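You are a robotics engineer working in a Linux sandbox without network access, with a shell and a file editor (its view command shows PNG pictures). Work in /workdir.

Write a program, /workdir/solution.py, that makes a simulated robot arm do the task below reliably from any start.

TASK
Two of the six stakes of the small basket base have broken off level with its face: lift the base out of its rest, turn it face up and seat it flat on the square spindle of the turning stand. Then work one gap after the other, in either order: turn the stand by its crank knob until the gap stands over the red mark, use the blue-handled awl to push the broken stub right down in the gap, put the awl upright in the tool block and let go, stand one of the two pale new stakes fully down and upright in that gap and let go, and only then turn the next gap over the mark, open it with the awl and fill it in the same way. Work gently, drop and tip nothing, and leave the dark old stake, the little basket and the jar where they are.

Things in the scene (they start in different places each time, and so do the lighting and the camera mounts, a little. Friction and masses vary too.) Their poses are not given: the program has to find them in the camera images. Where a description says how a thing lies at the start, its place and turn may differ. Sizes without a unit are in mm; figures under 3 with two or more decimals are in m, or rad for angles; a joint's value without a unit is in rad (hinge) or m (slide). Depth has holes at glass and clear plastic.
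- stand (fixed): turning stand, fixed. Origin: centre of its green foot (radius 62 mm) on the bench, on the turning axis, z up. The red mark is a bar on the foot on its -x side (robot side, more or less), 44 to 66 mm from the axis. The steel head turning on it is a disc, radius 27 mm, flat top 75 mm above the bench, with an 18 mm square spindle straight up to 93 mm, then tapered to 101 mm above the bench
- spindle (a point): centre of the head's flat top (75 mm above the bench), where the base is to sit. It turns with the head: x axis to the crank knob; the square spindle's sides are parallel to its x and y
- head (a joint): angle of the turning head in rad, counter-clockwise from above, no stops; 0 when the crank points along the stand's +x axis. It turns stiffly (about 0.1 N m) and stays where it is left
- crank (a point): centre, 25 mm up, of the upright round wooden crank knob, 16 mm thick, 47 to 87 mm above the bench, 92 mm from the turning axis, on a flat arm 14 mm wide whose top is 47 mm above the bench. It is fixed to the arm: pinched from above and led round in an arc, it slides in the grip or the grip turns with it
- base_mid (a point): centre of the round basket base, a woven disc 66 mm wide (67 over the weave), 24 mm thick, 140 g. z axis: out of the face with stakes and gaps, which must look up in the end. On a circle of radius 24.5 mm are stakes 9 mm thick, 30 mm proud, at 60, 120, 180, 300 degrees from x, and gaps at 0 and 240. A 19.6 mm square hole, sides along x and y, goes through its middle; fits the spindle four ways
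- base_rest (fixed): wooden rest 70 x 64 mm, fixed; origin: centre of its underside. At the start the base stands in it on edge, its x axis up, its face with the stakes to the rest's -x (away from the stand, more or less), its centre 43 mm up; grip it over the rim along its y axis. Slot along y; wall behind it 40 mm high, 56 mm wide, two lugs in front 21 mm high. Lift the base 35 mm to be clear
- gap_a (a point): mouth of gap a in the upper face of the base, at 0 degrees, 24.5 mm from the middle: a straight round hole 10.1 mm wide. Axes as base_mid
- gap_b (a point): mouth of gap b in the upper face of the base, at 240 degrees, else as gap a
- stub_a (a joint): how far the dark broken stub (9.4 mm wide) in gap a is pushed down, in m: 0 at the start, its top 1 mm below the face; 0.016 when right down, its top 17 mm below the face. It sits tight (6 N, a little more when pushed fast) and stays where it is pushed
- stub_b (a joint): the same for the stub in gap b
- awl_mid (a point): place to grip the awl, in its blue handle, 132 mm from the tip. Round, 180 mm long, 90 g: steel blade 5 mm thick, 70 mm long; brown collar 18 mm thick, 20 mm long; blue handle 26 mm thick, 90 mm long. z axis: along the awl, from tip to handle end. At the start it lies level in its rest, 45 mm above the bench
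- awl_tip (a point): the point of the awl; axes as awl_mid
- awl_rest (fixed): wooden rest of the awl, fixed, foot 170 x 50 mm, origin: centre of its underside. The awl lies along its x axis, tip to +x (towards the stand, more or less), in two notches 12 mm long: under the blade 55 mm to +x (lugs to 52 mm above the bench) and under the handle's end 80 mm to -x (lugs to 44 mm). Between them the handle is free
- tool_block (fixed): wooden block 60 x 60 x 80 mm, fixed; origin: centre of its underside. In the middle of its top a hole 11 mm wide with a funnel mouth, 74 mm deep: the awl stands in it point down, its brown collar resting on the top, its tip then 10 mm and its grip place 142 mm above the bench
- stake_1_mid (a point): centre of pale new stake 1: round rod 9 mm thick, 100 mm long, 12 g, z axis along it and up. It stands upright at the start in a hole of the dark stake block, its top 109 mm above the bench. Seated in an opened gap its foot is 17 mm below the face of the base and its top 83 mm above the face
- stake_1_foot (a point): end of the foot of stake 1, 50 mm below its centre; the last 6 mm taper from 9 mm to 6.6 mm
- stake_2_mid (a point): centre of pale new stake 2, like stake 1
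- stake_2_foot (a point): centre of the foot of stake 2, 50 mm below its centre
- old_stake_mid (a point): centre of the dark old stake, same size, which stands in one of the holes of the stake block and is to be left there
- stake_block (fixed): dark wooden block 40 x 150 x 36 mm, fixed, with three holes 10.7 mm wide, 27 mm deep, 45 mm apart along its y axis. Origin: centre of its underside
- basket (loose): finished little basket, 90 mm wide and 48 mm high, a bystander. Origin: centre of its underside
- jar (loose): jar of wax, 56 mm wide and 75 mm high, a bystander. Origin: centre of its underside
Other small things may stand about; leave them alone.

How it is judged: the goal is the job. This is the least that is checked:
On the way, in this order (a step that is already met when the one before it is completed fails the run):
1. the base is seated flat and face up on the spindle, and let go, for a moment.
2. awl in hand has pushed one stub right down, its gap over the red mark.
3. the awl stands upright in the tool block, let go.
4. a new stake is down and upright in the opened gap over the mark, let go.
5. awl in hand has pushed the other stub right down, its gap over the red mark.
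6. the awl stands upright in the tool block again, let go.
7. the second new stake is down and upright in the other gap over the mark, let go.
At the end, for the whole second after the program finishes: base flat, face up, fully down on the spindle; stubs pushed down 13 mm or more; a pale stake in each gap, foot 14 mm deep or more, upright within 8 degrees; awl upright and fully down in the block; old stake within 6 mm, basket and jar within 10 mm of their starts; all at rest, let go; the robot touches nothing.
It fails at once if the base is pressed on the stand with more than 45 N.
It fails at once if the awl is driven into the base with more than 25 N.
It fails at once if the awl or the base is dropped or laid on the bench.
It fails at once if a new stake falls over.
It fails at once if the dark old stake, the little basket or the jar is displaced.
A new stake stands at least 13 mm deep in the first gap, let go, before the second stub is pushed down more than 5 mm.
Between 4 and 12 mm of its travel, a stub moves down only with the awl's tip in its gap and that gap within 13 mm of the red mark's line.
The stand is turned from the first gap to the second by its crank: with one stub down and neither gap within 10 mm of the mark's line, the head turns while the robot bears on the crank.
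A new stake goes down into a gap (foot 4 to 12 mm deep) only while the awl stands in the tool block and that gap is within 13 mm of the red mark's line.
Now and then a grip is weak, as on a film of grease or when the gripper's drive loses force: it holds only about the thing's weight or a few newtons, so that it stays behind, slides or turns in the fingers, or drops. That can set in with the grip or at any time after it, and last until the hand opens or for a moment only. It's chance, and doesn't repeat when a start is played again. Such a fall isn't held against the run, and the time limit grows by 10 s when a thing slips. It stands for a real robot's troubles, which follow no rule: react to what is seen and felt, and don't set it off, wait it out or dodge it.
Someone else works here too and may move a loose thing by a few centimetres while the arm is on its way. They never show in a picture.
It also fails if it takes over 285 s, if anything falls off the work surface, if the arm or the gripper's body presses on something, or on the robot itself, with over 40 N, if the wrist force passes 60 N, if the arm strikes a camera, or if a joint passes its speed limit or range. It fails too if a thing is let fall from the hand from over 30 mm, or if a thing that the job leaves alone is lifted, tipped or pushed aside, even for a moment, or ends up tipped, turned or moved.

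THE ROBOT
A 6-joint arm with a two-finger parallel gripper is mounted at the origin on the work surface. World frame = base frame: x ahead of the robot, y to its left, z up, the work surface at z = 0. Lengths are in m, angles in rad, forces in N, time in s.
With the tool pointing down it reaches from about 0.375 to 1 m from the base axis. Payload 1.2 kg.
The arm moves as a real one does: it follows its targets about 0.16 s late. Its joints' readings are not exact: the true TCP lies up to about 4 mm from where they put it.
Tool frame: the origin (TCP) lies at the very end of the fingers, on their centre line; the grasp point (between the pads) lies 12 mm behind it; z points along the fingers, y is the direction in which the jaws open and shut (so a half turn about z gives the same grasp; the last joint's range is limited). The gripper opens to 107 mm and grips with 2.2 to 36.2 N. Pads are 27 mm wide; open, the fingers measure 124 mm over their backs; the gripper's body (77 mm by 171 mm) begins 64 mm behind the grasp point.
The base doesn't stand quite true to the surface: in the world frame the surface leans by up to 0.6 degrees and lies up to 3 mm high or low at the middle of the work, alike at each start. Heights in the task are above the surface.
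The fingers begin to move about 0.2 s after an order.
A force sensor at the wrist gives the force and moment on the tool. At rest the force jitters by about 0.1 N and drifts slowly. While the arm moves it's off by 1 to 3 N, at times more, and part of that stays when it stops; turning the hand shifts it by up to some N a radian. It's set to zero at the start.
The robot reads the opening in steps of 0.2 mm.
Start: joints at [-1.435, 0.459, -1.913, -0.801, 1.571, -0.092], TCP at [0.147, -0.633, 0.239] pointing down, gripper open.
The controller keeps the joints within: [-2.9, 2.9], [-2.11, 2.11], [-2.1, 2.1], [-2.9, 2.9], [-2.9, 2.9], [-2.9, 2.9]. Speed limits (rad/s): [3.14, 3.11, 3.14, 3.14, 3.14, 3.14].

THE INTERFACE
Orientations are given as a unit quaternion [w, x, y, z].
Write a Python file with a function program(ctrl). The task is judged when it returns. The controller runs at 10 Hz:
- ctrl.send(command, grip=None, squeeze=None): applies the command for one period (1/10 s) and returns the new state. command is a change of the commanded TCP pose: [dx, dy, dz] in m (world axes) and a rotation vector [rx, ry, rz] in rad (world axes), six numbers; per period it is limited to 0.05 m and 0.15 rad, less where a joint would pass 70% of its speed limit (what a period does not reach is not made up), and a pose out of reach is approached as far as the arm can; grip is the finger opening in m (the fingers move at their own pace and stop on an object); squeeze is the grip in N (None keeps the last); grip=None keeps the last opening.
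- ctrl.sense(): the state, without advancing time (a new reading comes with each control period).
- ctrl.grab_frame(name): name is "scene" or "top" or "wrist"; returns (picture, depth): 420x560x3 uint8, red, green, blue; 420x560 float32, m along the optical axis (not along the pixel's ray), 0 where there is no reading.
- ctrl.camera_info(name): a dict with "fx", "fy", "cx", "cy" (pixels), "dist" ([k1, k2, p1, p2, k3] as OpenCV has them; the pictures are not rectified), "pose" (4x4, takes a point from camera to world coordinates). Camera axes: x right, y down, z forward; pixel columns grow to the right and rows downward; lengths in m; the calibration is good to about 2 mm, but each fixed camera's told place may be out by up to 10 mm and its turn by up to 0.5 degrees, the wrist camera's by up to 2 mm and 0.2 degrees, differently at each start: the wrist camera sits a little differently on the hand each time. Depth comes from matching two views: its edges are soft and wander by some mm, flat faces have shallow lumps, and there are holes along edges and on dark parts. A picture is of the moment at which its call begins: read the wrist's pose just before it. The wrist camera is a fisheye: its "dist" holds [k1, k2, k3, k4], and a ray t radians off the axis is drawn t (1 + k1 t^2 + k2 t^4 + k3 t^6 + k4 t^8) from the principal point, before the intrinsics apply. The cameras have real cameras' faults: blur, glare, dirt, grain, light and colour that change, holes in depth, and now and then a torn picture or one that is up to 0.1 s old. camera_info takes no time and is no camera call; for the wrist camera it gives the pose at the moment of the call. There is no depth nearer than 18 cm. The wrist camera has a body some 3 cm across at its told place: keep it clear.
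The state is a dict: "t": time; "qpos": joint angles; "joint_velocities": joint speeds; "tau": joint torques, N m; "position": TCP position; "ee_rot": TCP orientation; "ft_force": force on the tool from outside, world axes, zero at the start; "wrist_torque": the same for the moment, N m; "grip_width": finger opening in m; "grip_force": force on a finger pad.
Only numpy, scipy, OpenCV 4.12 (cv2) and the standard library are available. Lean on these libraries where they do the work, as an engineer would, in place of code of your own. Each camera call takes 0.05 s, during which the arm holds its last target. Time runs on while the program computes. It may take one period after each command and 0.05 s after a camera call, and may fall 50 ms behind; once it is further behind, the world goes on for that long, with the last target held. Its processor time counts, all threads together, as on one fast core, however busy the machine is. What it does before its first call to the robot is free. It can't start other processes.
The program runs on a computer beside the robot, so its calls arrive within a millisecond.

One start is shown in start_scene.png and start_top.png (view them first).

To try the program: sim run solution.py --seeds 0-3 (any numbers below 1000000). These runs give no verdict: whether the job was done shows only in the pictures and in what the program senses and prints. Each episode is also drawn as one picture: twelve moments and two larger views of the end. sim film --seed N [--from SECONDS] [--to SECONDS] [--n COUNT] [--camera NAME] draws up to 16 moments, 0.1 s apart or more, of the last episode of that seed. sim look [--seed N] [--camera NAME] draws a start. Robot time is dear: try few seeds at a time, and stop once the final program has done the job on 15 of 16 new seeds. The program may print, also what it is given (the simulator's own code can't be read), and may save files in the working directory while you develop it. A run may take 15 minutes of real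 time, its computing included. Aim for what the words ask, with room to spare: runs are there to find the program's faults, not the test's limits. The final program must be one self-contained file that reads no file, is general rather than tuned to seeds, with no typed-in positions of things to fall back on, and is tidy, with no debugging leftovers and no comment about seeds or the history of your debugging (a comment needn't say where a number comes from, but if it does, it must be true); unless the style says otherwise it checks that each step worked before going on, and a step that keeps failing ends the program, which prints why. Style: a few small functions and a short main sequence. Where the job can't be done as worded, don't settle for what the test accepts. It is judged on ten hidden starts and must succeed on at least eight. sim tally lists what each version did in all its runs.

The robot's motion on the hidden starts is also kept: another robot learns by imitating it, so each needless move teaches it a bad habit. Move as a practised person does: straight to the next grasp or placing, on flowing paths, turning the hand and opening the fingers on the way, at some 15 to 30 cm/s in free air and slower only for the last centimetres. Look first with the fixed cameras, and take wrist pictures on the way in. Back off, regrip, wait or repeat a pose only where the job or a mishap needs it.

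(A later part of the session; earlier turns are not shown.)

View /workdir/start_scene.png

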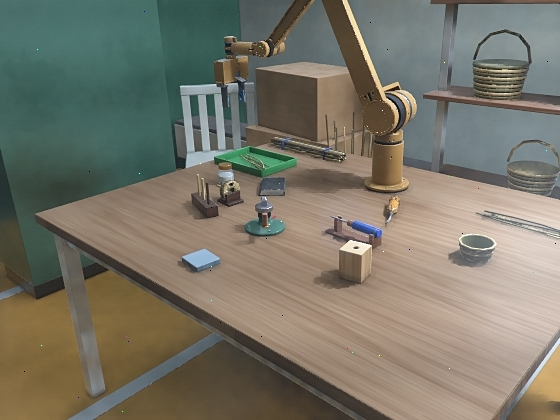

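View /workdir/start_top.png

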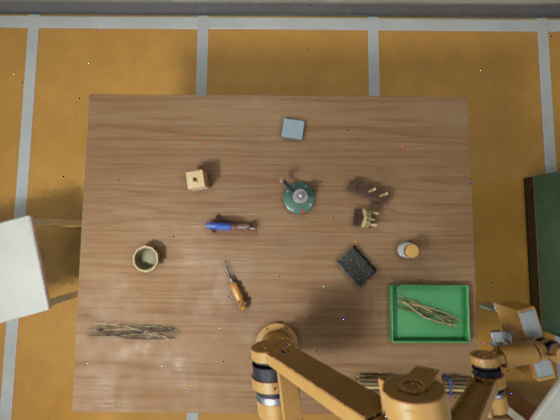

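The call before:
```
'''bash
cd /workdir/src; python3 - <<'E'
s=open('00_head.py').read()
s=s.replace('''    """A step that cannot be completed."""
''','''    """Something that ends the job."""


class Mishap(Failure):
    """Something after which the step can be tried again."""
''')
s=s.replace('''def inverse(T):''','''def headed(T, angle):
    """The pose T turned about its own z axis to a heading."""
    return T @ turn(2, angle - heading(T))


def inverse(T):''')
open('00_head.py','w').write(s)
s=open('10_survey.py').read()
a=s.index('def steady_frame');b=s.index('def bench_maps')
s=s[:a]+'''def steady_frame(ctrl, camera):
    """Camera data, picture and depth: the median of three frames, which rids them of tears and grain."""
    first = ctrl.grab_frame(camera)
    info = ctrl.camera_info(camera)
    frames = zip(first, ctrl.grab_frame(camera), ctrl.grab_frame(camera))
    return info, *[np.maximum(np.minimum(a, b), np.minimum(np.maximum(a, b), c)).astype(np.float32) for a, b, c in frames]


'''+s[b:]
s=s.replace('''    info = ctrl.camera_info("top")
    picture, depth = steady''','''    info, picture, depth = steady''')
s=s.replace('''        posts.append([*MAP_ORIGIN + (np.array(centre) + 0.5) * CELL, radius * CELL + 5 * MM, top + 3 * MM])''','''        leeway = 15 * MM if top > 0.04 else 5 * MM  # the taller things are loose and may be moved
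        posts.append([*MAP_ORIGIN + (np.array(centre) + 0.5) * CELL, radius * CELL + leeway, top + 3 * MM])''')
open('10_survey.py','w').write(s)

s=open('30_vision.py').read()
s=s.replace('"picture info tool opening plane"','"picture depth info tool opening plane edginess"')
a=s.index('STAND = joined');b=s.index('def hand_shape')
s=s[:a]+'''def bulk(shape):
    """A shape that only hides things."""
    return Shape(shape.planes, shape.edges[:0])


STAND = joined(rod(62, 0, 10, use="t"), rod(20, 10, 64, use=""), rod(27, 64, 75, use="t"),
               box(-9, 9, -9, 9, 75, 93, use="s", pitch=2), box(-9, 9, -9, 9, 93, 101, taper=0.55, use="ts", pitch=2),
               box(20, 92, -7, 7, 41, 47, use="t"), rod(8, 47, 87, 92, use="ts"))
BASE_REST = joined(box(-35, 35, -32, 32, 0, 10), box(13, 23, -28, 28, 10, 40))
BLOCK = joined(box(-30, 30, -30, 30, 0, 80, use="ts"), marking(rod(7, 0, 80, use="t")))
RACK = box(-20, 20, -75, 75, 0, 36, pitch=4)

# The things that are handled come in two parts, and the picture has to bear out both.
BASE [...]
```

```text
0 0.27s r=0.56 F lean 65 A 5.3 | F 0.9(67,0) F 1.7(59) F 0.2(0) | F 1.7(-119,0) F 4.0(0) F 0.2(0) 0.01
1 0.27s r=0.58 F lean 65 A 3.1 | F 1.0(-62,0) F 1.8(59) F 0.3(7) | F 2.0(119,0) F 4.5(22) F 0.5(7) 0.01
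2 0.19s r=0.61 N lean 45 B 8.1 | N 0.2(9,0) N 2.8(59) N 1.3(14) | N 2.9(-120,-29) N 4.9(22) N 2.6(14) 0.01
3 0.28s r=0.70 N lean 50 A 3.2 | N 1.9(100,-14) N 2.7(59) N 0.2(0) | N 1.6(119,0) N 4.0(0) N 0.4(0) 0.01
4 0.21s r=0.56 F lean 65 A 5.0 | F 0.8(65,0) F 1.8(59) F 0.5(7) | F 2.0(119,0) F 4.3(7) F 0.5(14) 0.01
5 0.25s r=0.51 F lean 50 A 8.1 | F 1.5(88,0) F 2.1(65) F 0.2(7) | F 1.3(120,0) F 4.6(22) F 0.4(7) 0.01
6 0.21s r=0.69 N lean 65 A 3.4 | N 1.5(-73,-14) N 2.6(59) N 1.0(14) | N 1.6(-120,0) N 4.1(0) N 2.9(22) 0.01
7 0.33s r=0.67 N lean 25 A 4.7 | N 0.6(-16,-14) N 2.8(59) N 0.3(7) | N 2.0(-120,-14) N 4.3(0) N 0.9(7) 0.02
8 0.19s r=0.58 F lean 50 A 4.8 | F 0.8(10,0) F 2.0(65) F 0.3(7) | F 1.9(120,0) F 4.5(22) F 0.6(14) 0.01
9 0.32s r=0.55 F lean 75 B 5.3 | F 0.6(42,0) F 1.7(59) F 0.2(7) | F 1.4(120,0) F 4.4(7) F 0.2(7) 0.01
10 0.08s r=0.55 F lean 50 A 3.6 | F 0.4(29,0) F 2.2(70) F 0.4(7) | F 3.4(-120,0) F 4.2(7) F 0.4(7) 0.01
11 0.10s r=0.55 N lean 70 A 4.4 | F 9.1(-72,0) F 3.2(59) F 2.5(7) | F 1.8(-120,0) F 3.9(0) F 0.3(7) 0.02
12 0.17s r=0.61 N lean 50 A 3.9 | F 9.0(-58,0) F 3.8(65) F 2.4(0) | F 2.8(-120,-29) F 4.5(22) F 0.2(0) 0.01
13 0.14s r=0.60 N lean 50 B 5.5 | N 0.2(7,0) N 3.8(54) N 1.2(22) | N 2.4(-120,-29) N 5.0(22) N 3.1(14) 0.01
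14 0.32s r=0.57 F lean 59 A 3.3 | F 0.6(30,0) F 1.9(65) F 0.2(7) | F 1.4(120,0) F 4.5(22) F 0.3(7) 0.01
15 0.22s r=0.64 N lean 50 A 4.3 | N 0.4(-4,0) N 3.6(54) N 0.7(14) | N 1.6(-120,-14) N 4.8(7) N 1.5(7) 0.01
16 0.26s r=0.54 F lean 65 A 3.0 | F 0.9(58,0) F 1.6(54) F 0.5(14) | F 2.1(120,-14) F 3.9(0) F 0.5(14) 0.01
17 0.08s r=0.53 N lean 45 A 4.7 | F 10.2(170,0) F 3.3(59) F 2.5(7) | F 2.2(120,0) F 4.6(22) F 0.3(7) 0.02
18 0.09s r=0.54 F lean 65 A 5.2 | F 1.1(63,0) F 1.7(65) F 0.1(0) | F 1.3(120,0) F 4.5(7) F 0.1(0) 0.01
19 0.30s r=0.58 F lean 59 A 3.7 | F 0.9(43,0) F 2.2(65) F 0.2(7) | F 1.4(120,0) F 4.2(7) F 0.2(7) 0.01
20 0.14s r=0.59 N lean 75 A 5.9 | N 0.8(49,-14) N 8.8(59) N 1.5(22) | N 2.2(-120,-14) N 5.0(29) N 2.9(22) 0.01
21 0.14s r=0.57 F lean 50 A 3.8 | F 0.5(39,0) F 2.0(65) F 0.3(7) | F 1.9(-120,0) F 4.2(7) F 0.3(7) 0.01
22 0.20s r=0.60 F lean 70 A 5.7 | F 1.7(60,0) F 1.8(59) F 0.1(0) | F 2.1(119,-14) F 4.5(7) F 0.2(7) 0.01
23 0.08s r=0.56 F lean 54 A 6.6 | F 0.2(6,0) F 2.3(70) F 0.1(0) | F 1.5(-120,0) F 4.5(22) F 0.2(0) 0.01
24 0.06s r=0.62 N lean 54 A 8.6 | N 0.3(15,0) N 3.0(54) N 1.0(14) | N 2.1(-120,-29) N 4.9(22) N 2.4(14) 0.01
25 0.16s r=0.55 N lean 35 A 5.0 | F 8.9(-46,0) F 3.2(59) F 2.5(7) | F 1.8(-120,0) F 4.5(22) F 0.3(7) 0.01
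26 0.29s r=0.69 N lean 50 A 4.9 | N 1.2(-60,-14) N 2.6(59) N 0.3(7) | N 1.5(-120,0) N 4.2(0) N 0.6(0) 0.02
27 0.26s r=0.59 F lean 50 A 3.7 | F 0.9(18,0) F 2.1(65) F 0.1(0) | F 5.5(120,14) F 3.9(0) F 0.1(0) 0.01
28 0.24s r=0.72 N lean 59 A 4.5 | N 2.0(103,0) N 3.1(59) N 0.3(7) | N 1.3(120,0) N 5.3(29) N 1.5(22) 0.01
29 0.20s r=0.53 F lean 59 A 5.3 | F 1.2(-62,0) F 1.6(59) F 0.3(7) | F 1.4(120,0) F 4.2(7) F 0.4(7) 0.01
30 0.27s r=0.67 N lean 25 A 5.2 | N 1.5(81,-14) N 2.7(59) N 0.3(7) | N 2.2(120,-29) N 5.1(29) N 0.4(7) 0.01
31 0.26s r=0.59 F lean 65 A 3.9 | F 0.9(50,0) F 1.9(65) F 0.2(0) | F 3.6(120,-45) F 4.5(22) F 0.2(7) 0.01
32 0.22s r=0.63 N lean 35 A 5.9 | N 0.2(13,0) F 9.5(59) F 2.5(7) | F 5.6(-120,-14) F 4.4(22) F 0.2(7) 0.01
33 0.24s r=0.63 N lean 45 A 4.4 | N 0.4(-11,0) N 4.1(54) N 0.7(14) | N 2.1(-120,-14) N 4.8(22) N 1.8(7) 0.01
34 0.17s r=0.50 F lean 59 A 8.2 | F 1.0(93,0) F 1.7(59) F 0.4(7) | F 2.0(120,0) F 4.6(22) F 0.6(14) 0.01
35 0.14s r=0.64 N lean 40 A 5.1 | N 2.7(179,-14) N 2.7(59) N 0.7(14) | F 9.8(120,-29) F 6.6(22) F 2.4(7) 0.01
36 0.26s r=0.62 F lean 65 A 3.6 | F 2.7(69,0) F 1.9(65) F 0.2(7) | F 3.2(-120,0) F 4.2(7) F 0.3(7) 0.01
37 0.27s r=0.61 N lean 25 A 5.4 | N 0.3(-5,0) N 2.8(59) N 1.2(14) | N 2.2(-120,-29) N 4.9(22) N 2.6(7) 0.01
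38 0.17s r=0.61 N lean 50 A 4.0 | N 2.3(-67,-29) N 4.1(50) N 1.0(14) | N 2.2(-120,-14) N 4.9(22) N 2.1(22) 0.01
39 0.15s r=0.63 N lean 50 B 4.4 | N 0.2(10,0) N 3.4(59) N 0.7(14) | N 2.0(-120,-14) N 4.8(22) N 2.0(7) 0.01
```

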